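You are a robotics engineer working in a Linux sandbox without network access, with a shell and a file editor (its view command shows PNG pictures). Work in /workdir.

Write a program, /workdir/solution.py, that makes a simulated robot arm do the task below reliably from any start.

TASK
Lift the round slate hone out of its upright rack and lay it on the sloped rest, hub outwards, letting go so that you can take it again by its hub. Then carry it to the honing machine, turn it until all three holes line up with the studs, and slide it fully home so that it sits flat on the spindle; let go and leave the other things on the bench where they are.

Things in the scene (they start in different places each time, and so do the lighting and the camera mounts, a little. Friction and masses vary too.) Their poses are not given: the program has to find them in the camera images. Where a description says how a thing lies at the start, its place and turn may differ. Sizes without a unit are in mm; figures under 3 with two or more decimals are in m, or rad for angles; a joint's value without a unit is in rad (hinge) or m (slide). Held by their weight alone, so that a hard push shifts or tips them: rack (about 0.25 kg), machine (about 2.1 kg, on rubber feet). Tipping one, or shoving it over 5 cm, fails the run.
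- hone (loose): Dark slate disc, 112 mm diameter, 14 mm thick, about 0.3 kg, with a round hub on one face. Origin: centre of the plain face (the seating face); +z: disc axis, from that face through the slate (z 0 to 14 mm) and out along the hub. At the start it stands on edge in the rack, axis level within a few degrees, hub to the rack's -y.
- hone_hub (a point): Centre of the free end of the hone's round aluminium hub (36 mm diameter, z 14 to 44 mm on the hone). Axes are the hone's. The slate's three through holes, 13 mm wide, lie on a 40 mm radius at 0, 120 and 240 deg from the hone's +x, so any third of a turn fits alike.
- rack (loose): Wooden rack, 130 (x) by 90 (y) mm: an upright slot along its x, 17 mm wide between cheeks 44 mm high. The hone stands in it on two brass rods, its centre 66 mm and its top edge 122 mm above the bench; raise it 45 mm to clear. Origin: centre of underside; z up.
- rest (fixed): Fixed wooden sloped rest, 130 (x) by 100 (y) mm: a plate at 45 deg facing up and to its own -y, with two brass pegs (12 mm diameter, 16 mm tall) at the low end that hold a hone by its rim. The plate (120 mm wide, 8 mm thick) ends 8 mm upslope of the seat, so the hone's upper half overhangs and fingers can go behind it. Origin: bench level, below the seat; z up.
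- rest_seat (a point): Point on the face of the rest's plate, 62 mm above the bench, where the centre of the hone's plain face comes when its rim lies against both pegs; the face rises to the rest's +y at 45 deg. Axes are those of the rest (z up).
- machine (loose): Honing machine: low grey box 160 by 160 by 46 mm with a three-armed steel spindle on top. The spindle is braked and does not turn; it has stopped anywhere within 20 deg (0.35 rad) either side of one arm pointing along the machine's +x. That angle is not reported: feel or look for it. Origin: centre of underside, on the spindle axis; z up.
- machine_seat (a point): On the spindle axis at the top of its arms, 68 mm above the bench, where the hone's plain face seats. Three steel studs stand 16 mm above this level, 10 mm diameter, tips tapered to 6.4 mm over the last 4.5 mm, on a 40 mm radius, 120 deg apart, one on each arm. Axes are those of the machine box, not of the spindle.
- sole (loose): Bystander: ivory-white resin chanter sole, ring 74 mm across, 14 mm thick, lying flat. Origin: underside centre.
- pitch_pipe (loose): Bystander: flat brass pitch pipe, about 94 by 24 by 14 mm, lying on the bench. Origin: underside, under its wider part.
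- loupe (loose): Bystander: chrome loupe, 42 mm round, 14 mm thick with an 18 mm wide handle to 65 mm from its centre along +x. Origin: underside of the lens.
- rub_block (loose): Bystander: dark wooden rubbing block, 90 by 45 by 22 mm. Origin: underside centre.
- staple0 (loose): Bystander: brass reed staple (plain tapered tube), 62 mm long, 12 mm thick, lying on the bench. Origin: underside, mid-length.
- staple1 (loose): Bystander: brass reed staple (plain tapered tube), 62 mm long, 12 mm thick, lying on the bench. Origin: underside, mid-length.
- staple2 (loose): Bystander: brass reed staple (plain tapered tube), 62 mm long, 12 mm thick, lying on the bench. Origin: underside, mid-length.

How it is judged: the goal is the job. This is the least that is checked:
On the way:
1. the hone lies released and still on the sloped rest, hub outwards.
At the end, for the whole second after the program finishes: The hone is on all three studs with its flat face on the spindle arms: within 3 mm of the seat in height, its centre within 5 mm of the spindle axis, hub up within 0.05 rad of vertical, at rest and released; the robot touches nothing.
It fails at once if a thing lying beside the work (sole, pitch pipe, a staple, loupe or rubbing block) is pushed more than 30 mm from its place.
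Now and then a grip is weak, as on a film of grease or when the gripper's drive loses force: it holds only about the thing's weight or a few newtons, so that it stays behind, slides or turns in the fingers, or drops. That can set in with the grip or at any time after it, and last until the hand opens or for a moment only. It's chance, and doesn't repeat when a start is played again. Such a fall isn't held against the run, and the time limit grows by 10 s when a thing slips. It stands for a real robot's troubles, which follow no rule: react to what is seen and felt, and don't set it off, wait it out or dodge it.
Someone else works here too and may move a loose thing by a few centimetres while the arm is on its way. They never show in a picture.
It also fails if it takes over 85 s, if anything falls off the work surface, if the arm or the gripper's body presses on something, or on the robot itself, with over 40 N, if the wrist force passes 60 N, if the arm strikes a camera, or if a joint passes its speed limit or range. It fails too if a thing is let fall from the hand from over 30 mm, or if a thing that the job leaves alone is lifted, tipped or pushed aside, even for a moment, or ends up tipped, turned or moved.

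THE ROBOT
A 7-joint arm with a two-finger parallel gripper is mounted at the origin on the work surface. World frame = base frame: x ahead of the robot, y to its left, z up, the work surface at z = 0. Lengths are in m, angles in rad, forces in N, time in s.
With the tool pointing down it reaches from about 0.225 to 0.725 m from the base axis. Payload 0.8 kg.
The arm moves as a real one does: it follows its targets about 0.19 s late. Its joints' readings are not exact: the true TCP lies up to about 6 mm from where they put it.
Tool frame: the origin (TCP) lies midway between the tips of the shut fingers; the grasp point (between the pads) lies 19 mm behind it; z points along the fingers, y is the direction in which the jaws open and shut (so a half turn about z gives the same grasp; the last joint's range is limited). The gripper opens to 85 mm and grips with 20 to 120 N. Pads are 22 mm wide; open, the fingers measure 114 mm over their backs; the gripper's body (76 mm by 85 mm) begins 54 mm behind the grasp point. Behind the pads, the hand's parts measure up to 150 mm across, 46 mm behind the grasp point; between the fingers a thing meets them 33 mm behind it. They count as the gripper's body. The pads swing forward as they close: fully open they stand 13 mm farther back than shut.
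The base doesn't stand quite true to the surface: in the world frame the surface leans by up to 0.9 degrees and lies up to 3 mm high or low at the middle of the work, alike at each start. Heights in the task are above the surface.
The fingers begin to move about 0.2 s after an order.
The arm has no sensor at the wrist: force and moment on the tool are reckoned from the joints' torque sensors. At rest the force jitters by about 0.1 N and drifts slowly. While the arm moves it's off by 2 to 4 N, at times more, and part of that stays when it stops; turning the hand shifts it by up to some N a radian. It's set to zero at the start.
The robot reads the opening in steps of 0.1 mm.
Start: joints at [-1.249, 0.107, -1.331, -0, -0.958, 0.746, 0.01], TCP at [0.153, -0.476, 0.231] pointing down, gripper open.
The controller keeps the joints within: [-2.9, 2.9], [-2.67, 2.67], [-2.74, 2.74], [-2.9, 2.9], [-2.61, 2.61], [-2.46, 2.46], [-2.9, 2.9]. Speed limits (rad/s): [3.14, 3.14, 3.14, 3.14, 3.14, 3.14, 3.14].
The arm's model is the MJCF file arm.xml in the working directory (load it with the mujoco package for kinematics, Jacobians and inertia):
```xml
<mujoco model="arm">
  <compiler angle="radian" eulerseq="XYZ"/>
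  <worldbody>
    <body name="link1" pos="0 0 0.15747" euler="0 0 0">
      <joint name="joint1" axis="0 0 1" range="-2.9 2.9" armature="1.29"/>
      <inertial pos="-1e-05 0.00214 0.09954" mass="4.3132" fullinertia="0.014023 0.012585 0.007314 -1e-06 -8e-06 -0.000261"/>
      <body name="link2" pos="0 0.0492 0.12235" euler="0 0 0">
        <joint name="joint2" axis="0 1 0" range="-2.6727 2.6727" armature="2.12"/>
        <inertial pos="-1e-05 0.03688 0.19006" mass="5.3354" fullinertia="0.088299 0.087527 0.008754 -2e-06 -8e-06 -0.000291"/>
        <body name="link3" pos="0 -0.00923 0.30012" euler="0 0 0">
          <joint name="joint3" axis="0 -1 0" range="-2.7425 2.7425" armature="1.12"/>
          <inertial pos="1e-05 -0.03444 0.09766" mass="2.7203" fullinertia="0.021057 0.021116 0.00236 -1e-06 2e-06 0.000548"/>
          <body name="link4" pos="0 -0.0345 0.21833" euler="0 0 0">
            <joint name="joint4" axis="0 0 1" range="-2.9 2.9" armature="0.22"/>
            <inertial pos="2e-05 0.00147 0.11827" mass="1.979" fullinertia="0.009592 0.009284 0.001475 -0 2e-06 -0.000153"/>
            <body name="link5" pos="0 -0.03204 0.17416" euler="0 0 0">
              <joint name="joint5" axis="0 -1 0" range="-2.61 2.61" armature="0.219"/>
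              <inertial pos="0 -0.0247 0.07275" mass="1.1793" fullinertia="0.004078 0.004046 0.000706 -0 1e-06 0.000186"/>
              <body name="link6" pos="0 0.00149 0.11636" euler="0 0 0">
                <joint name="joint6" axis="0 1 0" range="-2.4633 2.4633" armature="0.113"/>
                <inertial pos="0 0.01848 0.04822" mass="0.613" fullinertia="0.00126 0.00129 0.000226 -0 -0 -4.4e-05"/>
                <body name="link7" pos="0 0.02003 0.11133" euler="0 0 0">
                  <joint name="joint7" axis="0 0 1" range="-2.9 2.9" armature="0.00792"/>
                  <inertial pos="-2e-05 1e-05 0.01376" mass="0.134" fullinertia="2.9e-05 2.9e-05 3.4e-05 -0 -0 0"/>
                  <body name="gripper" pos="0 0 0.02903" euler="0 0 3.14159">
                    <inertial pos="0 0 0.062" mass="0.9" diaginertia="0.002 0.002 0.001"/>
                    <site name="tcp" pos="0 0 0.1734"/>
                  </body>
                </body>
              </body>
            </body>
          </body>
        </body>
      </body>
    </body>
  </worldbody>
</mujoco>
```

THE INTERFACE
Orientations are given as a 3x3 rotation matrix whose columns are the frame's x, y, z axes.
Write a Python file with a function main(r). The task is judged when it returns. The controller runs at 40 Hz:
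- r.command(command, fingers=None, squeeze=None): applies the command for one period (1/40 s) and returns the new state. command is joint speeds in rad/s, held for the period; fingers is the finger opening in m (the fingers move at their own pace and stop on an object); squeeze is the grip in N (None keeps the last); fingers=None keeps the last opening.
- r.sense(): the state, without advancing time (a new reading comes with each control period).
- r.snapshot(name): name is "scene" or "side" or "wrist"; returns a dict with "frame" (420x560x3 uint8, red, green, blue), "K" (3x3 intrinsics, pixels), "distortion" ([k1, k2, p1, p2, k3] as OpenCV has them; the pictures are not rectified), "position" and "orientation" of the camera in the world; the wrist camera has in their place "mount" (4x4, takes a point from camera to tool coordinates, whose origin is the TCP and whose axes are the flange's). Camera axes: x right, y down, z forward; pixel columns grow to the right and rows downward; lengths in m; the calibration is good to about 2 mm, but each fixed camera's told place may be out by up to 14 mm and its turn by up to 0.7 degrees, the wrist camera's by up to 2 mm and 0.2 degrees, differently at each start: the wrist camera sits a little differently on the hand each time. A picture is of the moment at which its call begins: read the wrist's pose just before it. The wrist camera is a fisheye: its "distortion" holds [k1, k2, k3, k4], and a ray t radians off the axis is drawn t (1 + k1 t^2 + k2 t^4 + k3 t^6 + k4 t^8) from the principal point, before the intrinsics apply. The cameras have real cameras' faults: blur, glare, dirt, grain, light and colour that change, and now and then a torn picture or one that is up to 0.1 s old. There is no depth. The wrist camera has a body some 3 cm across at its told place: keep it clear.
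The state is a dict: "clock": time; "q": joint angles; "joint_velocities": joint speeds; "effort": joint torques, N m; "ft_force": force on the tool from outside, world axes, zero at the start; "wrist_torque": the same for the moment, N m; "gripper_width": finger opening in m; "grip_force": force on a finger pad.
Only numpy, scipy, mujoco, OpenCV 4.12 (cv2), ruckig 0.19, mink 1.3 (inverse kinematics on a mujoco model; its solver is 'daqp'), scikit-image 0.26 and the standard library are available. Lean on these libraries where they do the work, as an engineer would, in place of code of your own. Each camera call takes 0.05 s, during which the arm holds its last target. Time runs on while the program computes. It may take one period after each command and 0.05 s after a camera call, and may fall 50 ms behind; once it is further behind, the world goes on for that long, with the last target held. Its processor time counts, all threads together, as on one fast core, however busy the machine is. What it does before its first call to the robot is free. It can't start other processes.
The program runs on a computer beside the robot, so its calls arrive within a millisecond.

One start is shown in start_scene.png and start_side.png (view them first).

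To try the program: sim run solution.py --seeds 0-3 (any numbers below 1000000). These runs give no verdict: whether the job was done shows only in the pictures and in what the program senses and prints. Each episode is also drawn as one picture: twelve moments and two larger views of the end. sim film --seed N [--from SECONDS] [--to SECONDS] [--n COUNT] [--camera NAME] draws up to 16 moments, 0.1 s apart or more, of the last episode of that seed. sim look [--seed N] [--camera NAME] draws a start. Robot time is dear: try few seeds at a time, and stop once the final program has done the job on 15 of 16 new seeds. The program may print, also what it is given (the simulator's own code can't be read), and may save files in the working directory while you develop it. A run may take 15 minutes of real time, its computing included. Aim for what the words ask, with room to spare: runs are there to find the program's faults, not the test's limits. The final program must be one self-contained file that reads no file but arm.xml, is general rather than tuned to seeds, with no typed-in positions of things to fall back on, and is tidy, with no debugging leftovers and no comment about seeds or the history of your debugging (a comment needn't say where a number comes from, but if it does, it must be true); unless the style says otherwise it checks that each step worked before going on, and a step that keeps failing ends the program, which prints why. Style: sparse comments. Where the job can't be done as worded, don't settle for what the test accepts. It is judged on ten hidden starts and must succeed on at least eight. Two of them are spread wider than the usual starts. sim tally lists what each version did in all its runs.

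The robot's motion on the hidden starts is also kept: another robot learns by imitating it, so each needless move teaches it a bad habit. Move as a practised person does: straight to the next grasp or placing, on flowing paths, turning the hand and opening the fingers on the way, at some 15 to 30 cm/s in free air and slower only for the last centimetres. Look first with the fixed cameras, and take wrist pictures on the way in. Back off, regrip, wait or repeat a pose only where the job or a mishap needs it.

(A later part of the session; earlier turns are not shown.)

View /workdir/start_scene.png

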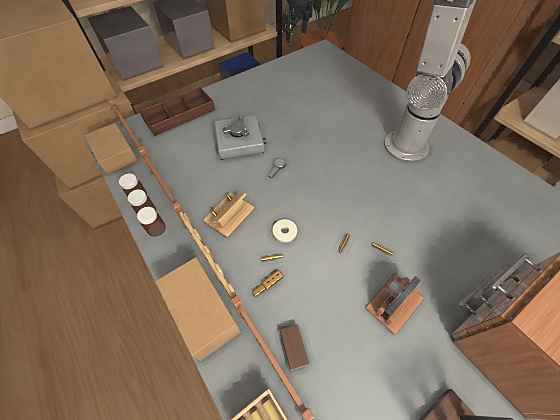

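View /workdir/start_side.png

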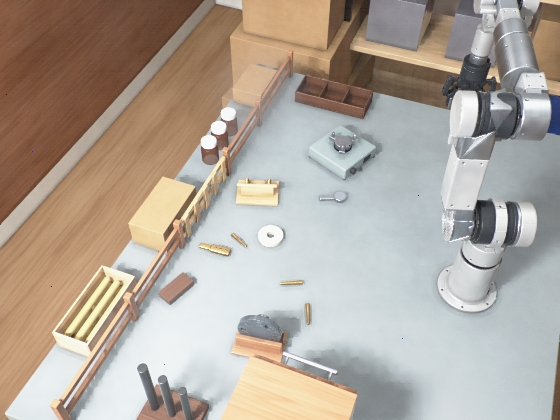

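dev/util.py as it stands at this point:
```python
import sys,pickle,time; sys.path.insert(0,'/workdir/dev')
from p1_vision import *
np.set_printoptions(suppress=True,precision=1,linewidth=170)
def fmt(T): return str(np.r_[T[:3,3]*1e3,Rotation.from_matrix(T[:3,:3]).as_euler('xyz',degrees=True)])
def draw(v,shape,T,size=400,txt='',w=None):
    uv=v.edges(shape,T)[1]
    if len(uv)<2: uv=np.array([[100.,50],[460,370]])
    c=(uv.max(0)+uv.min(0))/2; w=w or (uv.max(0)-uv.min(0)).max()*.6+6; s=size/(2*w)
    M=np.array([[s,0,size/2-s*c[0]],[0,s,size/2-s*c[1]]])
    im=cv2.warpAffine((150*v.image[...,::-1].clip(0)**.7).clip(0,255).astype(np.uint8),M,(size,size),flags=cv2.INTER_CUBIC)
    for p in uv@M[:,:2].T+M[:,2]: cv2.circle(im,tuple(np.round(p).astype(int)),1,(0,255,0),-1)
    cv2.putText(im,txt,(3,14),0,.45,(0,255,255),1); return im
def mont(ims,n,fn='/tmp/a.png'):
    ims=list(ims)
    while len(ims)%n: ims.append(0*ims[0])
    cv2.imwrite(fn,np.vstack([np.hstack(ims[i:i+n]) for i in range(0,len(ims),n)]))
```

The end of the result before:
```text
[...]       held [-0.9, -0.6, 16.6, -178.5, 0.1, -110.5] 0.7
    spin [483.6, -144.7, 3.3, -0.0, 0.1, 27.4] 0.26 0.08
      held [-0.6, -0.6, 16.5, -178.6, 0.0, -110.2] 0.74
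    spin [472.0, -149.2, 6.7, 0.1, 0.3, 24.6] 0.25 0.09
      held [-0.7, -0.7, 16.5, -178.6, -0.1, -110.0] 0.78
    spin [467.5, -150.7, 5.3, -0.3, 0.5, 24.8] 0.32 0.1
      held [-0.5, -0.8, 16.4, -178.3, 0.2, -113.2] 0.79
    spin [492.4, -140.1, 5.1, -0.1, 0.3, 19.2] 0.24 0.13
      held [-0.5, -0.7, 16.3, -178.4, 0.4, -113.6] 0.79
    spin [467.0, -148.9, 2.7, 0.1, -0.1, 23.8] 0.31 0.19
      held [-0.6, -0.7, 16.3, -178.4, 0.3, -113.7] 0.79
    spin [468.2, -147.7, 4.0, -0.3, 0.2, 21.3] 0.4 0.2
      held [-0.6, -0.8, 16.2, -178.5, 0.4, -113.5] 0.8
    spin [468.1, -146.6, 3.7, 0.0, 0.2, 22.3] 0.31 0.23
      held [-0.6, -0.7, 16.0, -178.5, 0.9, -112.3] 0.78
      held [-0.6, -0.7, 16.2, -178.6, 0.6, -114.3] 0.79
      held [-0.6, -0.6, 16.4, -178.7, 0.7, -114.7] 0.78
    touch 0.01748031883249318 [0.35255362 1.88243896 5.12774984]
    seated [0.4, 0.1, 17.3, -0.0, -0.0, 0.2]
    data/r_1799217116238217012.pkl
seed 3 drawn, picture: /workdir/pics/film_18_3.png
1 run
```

```bash
cd /workdir; cat >> dev/util.py <<'E'
_m=mujoco.MjModel.from_xml_path('/workdir/arm.xml'); _d=mujoco.MjData(_m)
def fk(q):
    _d.qpos[:]=q; mujoco.mj_kinematics(_m,_d); T=np.eye(4); T[:3,:3]=_d.site_xmat[0].reshape(3,3); T[:3,3]=_d.site_xpos[0]; return T
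def load(seed):
    log,pics=pickle.load(open(f'/workdir/data/run{seed}.pkl','rb')); vs=[]
    for n,s,c in pics:
        if n=='wrist':
            v=View(c,fk(s['q']),s['gripper_width']); v.t=s['clock']; v.raw=c['frame']; v.s=s; vs.append(v)
    return log,vs
def plot(series,fn='/tmp/b.png',W=1700,H=170):
    out=[]
    for name,t,ys in series:
        im=np.full((H,W,3),255,np.uint8); ys=np.array(ys).reshape(len(t),-1); lo,hi=ys.min(),ys.max()+1e-9; x=(t-t[0])/(t[-1]-t[0])*W
        for s in range(int(t[0])+1,int(t[-1])+1): xx=int((s-t[0])/(t[-1]-t[0])*W); im[:,min(xx,W-1)]=220; cv2.putText(im,str(s),(xx,H-3),0,.35,(0,0,0))
        for k in range(ys.shape[1]): cv2.polylines(im,[np.c_[x,H-5-(ys[:,k]-lo)/(hi-lo)*(H-10)].astype(np.int32)],False,[(0,0,200),(0,150,0),(200,0,0),(0,0,0),(200,0,200),(0,180,200),(200,200,0)][k])
        cv2.putText(im,'%s %.3f..%.3f'%(name,lo,hi),(3,12),0,.45,(0,0,0)); im[-1]=0; out.append(im)
    cv2.imwrite(fn,np.vstack(out))
E
cat > dev/show.py <<'E'
from util import *
log,vs=load(sys.argv[1]); a,b=float(sys.argv[2]),float(sys.argv[3])
vs=[v for v in vs if a<=v.t<=b]; vs=[vs[i] for i in np.unique(np.linspace(0,len(vs)-1,12).astype(int))]
ims=[]
for v in vs:
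    im=(255*(v.raw[...,::-1]/255.)**.6).astype(np.uint8).copy(); cv2.drawContours(im,cv2.findContours(v.masked.astype(np.uint8),cv2.RETR_LIST,1)[0],-1,(0,200,0)); cv2.putText(im,'%.2f'%v.t,(8,20),0,.6,(0,255,255)); ims.append(im)
mont(ims,3)
t=np.array([l[0]['clock'] for l in log]); P=np.array([fk(l[0]['q'])[:3,3] for l in log]); V=[norm(fk(l[0]['q']+.01*l[0]['joint_velocities'])[:3,3]-p)*100 for l,p in zip(log,P)]
plot([('speed',t,V),('z',t,P[:,2]),('force',t,[l[0]['ft_force'] for l in log]),('grip',t,[(l[0]['gripper_width']*1e3,l[0]['grip_force']) for l in log]),('q',t,[l[0]['q'] for l in log])])
E
python3 dev/show.py 3 5.5 21
```

View /tmp/a.png

View /tmp/b.png

View /workdir/pics/film_18_3.png

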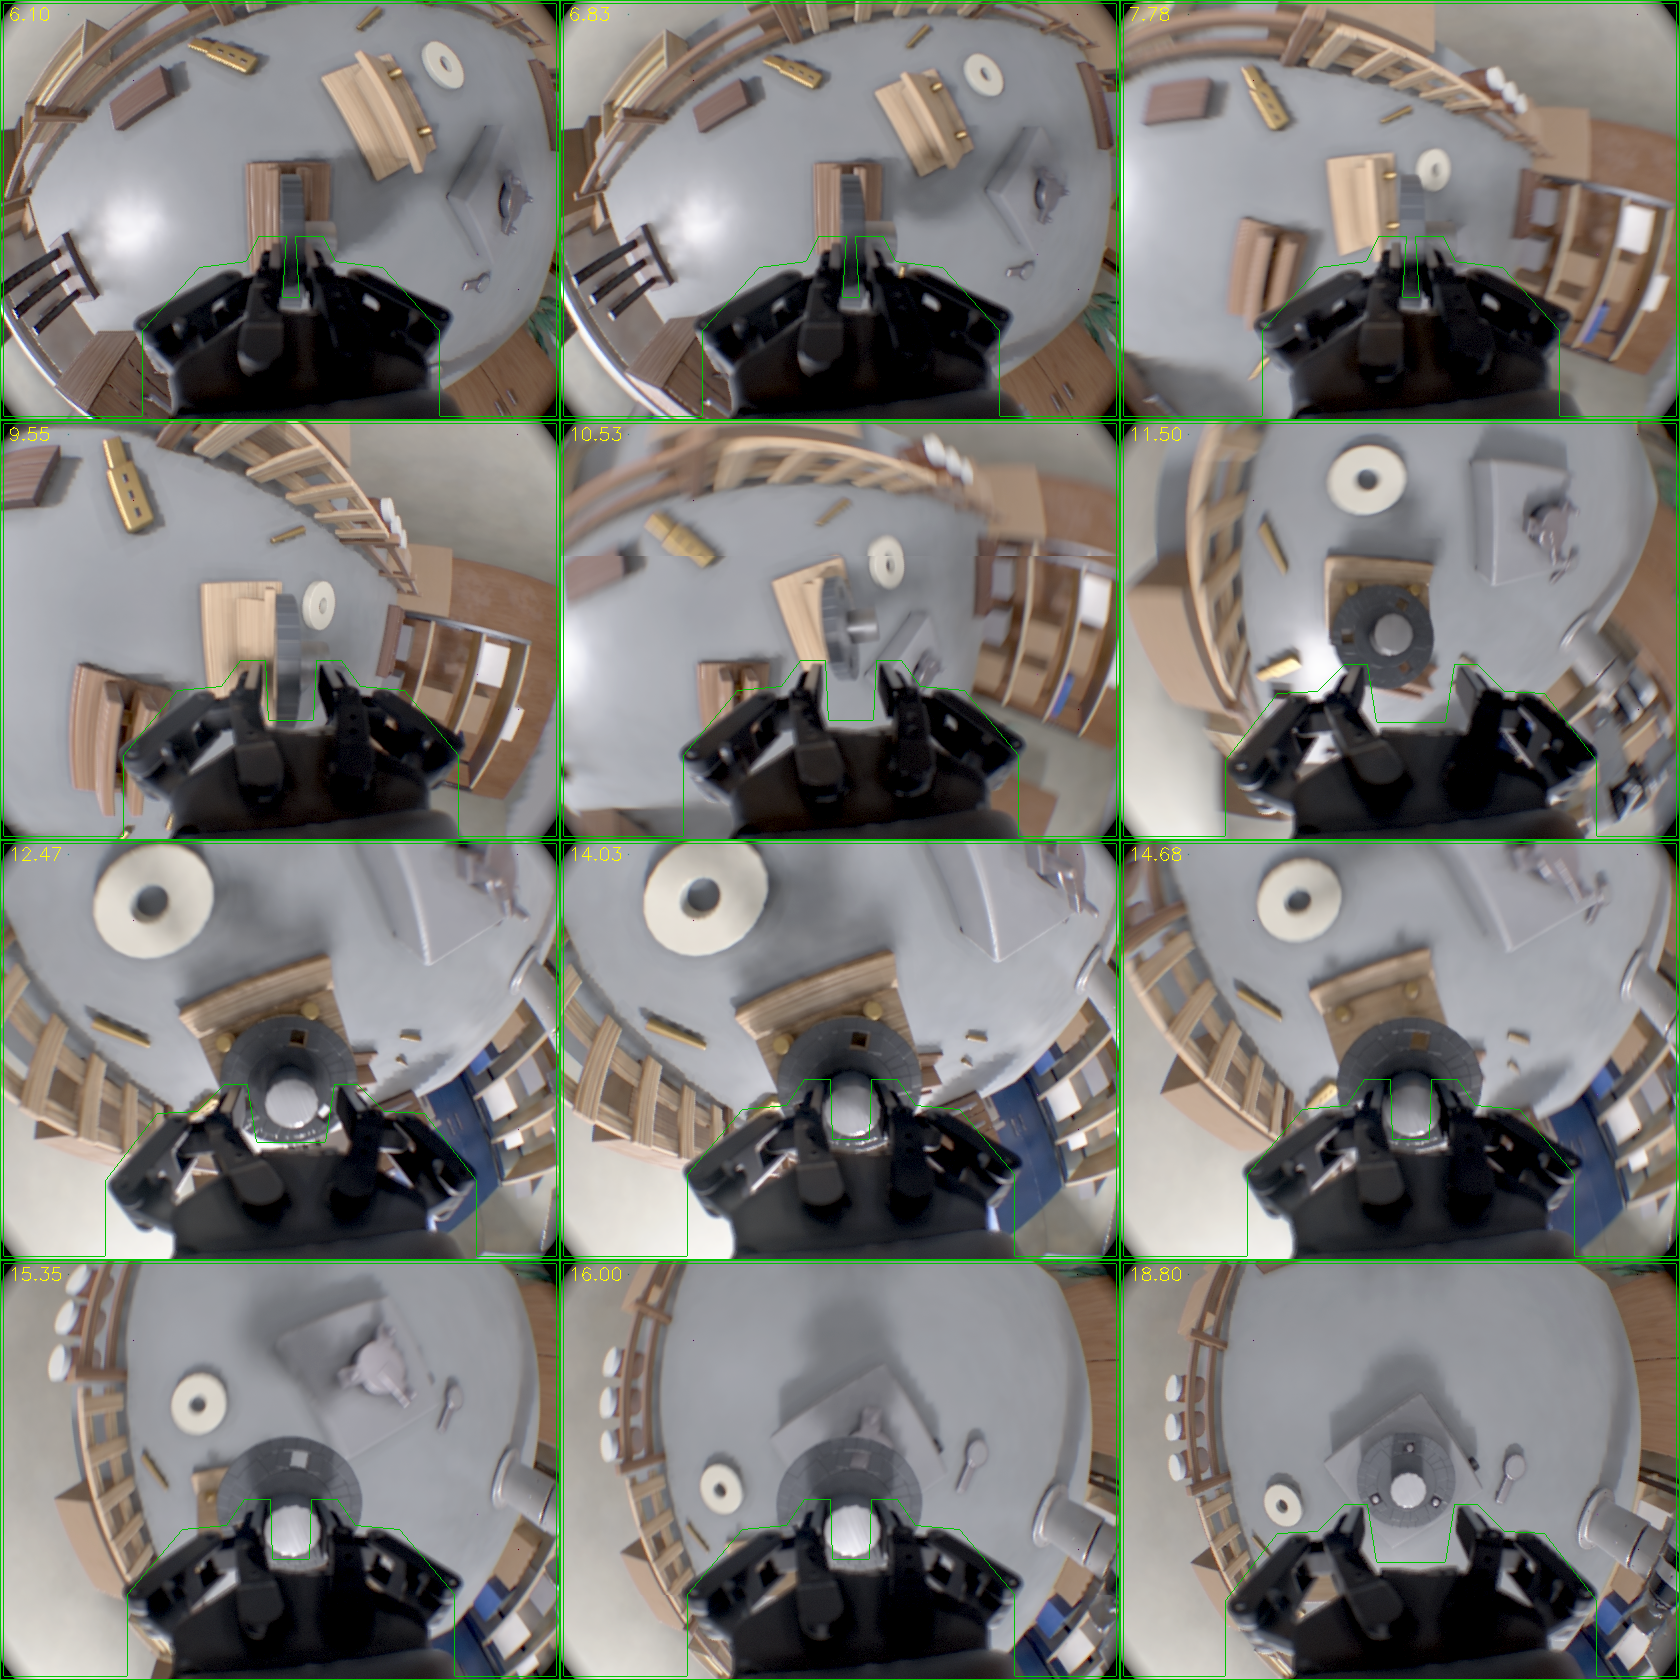

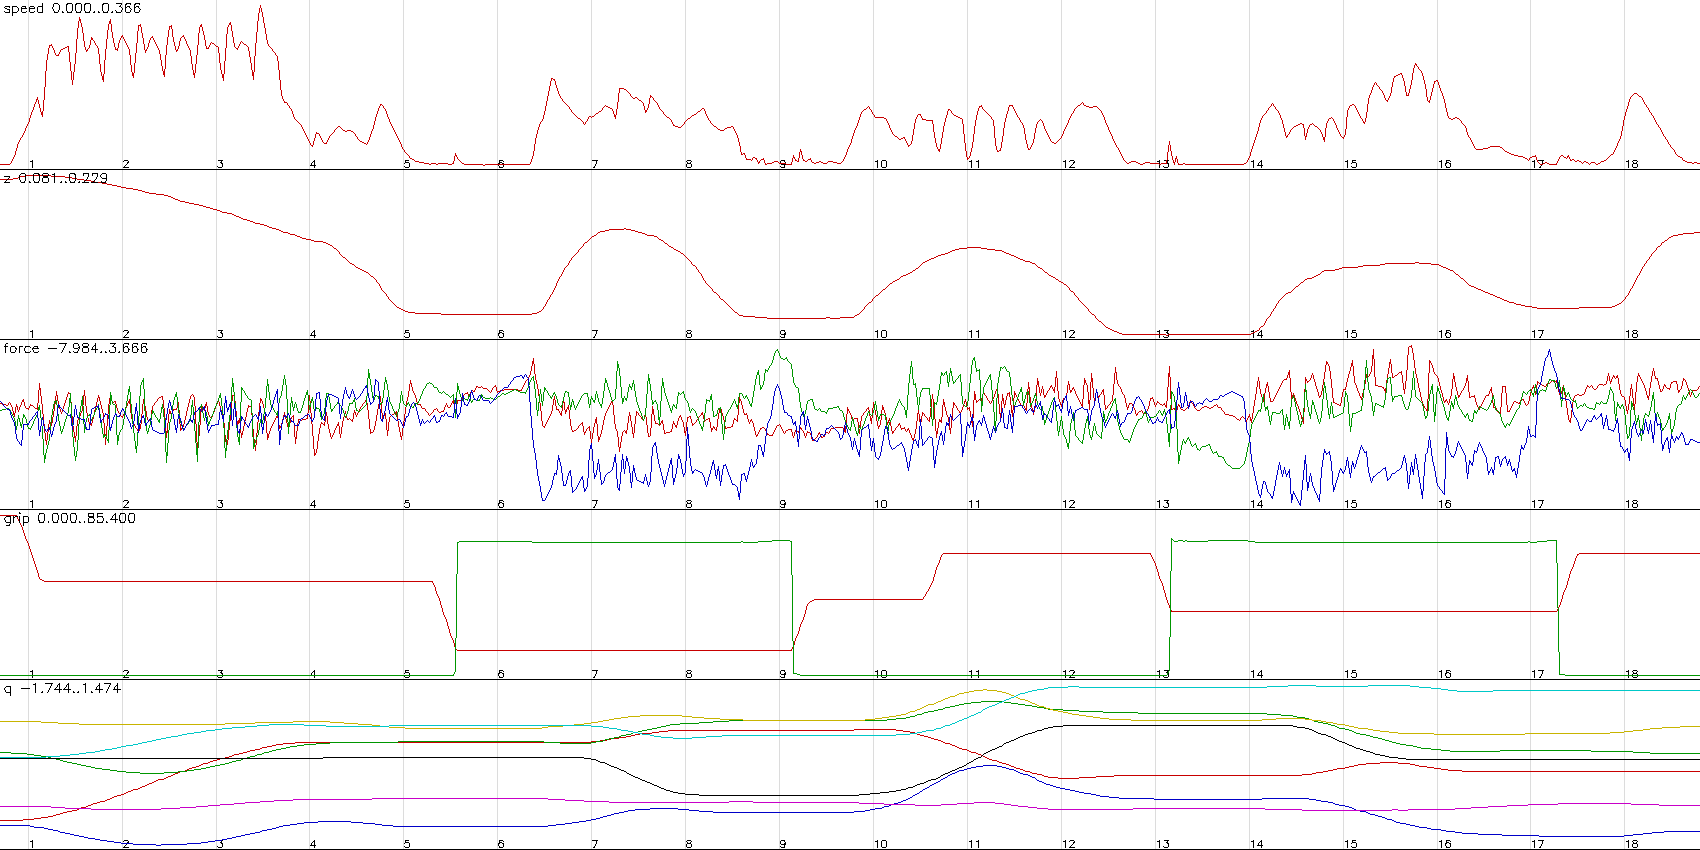

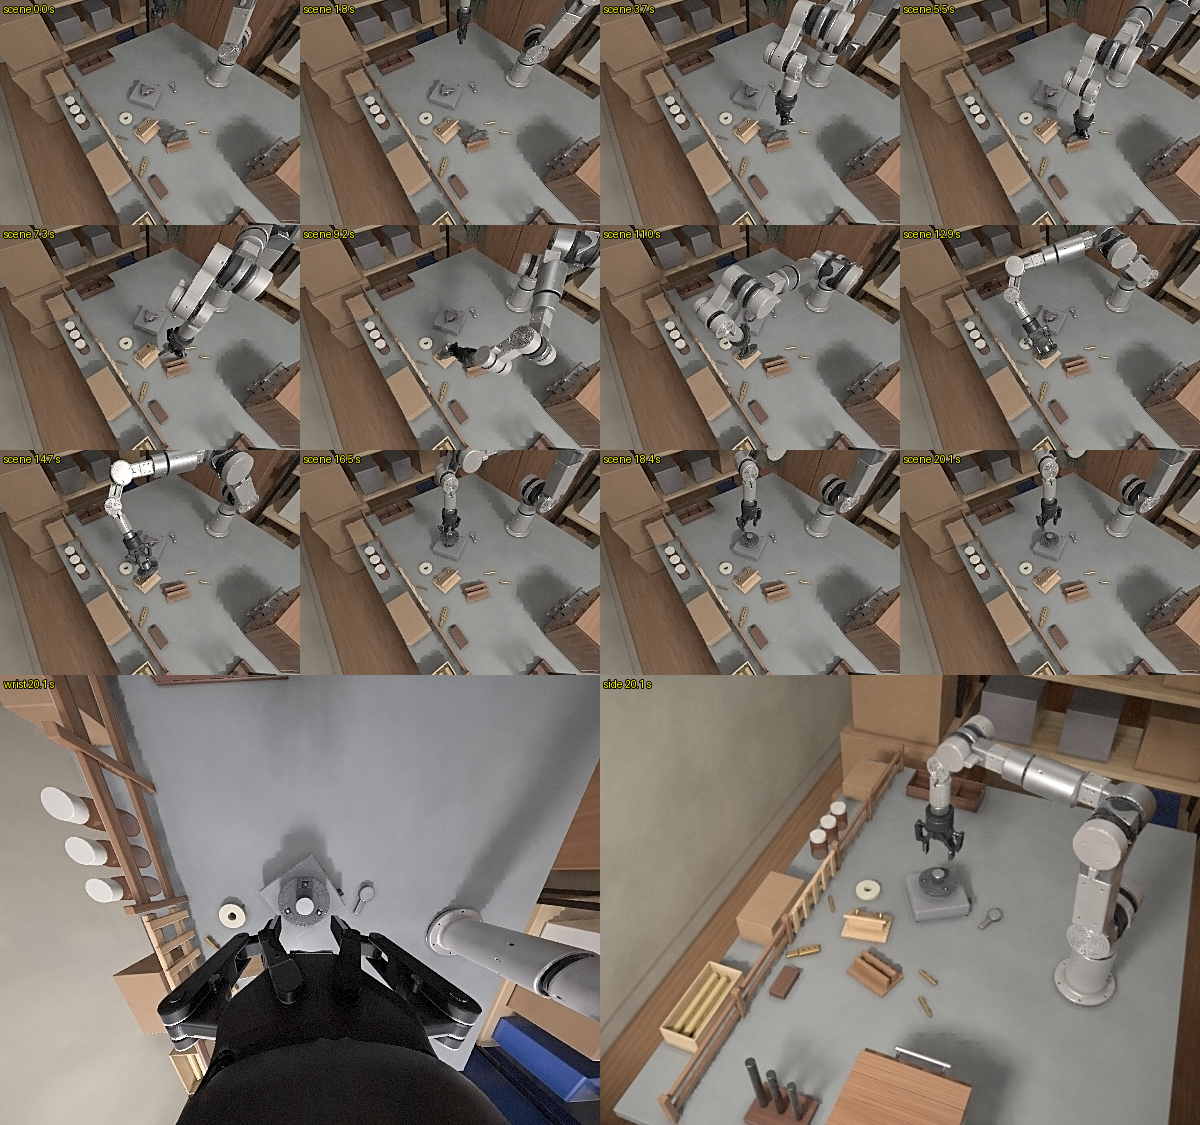

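```bash
cd /workdir; export OMP_NUM_THREADS=1 OPENBLAS_NUM_THREADS=1; cat > dev/t3.py <<'E'
from util import *
log,vs=load(3); ims=[]; im2=[]
spin=pose((.468,-.147,.004),Z*23*DEG)
held=shift(-.6,-.7,16.5)@turn(Z,-114*DEG)@turn(X,np.pi)
for v in vs:
    if 14.8<v.t<16.1:
        T,_,s=v.fit(HONE,v.tool@held,spread(2,2,1,5)); im2.append(draw(v,HONE,T,450,fmt(inv(v.tool)@T)))
        v.screens=[(DISC,v.tool@held)]
        T,_,s=v.fit(SPINDLE,spin,spread(10,3,.5,5)); ims.append(draw(v,SPINDLE,T,450,fmt(T))); print(v.t,v.faint,fmt(T),s)
        T,_,s=v.fit(MACHINE,spin@turn(Z,8.5*DEG),spread(10,3,.5,5)); print('   ',fmt(T),s)
        ims.append(draw(v,MACHINE,T,450,fmt(T)))
v=vs[-1]; T,_,s=v.fit(HONE,spin@ON_SPINDLE,spread(5,5,1,5)); print(fmt(T),s)
mont(ims[:12]+im2[::2]+[draw(v,HONE,T,450)],4)
# FIR from target increments to measured velocity
t=np.array([l[0]['clock'] for l in log]); k=np.round((t-t[0])*40).astype(int); U=np.zeros((k[-1]+1,7)); U[k]=[l[1] for l in log]; print(np.unique(np.round(np.diff(t),3)*1e3,return_counts=True))
for j in (0,1,3):
    A=np.array([U[i-23:i+1,j][::-1] for i in k if i>=23]); b=np.array([l[0]['joint_velocities'][j] for l,i in zip(log,k) if i>=23]); h=np.linalg.lstsq(A,b)[0]; print(h*100,h.sum(),np.std(A@h-b))
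E
python3 dev/t3.py
```

View /tmp/a.png

```text
14.9 0.0161871537566185 [ 468.3 -149.6    5.5   -0.1    0.2   23.2] 0.29628345370292664
    [ 468.  -148.9    1.8   -0.1    0.    32.3] 0.4725359082221985
15.125 0.01657702773809433 [ 467.  -148.     2.4   -0.    -0.    23. ] 0.17660878598690033
    [ 465.8 -149.9    2.5    0.     0.1   31.5] 0.37834134697914124
15.35 0.015613764524459839 [ 468.1 -147.5    3.6   -0.1    0.1   21.9] 0.313612163066864
    [ 468.6 -146.2   -1.1   -0.1   -0.3   31.5] 0.5194379687309265
15.55 0.014593265950679779 [ 468.1 -147.4    3.8   -0.1    0.1   21.3] 0.39690515398979187
    [ 466.8 -146.5   -2.5    0.1   -0.2   31.5] 0.6408048868179321
15.775 0.013785801827907562 [ 467.  -148.1    3.7   -0.1    0.2   23.8] 0.3369651436805725
    [ 466.7 -146.2   -2.2    0.1   -0.1   31.4] 0.6066744327545166
16.0 0.012892616912722588 [ 467.7 -147.6    4.3    0.1   -0.    23.3] 0.47557032108306885
    [ 468.6 -143.2    2.     0.1   -0.1   31.5] 0.6098644733428955
[ 468.7 -147.4   73.7    0.1   -0.3   23.8] 0.7669699192047119
(array([25., 75.]), array([583,  47]))
[-0.1  0.7  5.1  9.9 13.5 14.5 13.2 10.8  8.6  6.6  5.   3.   2.1  0.9  1.   1.3  1.3  1.2  0.3 -0.2 -0.1  0.3  0.5  0.7] 0.9993866478182958 0.01426563525664067
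[-0.4  1.4  7.5 11.4 12.6 12.5 11.2  9.3  7.9  6.7  5.2  4.2  2.9  2.2  1.6  1.2  1.1  0.9  0.5  0.3  0.2  0.1  0.   0. ] 1.0049393415509085 0.010570125025084682
[ 0.3  2.5 10.8 15.4 13.   9.9  7.7  6.2  5.   3.8  3.5  3.6  4.1  3.2  2.6  2.6  1.1  1.1  0.8  0.3 -0.1  0.1  0.6  1. ] 0.9905444622926445 0.018369605569216907
```

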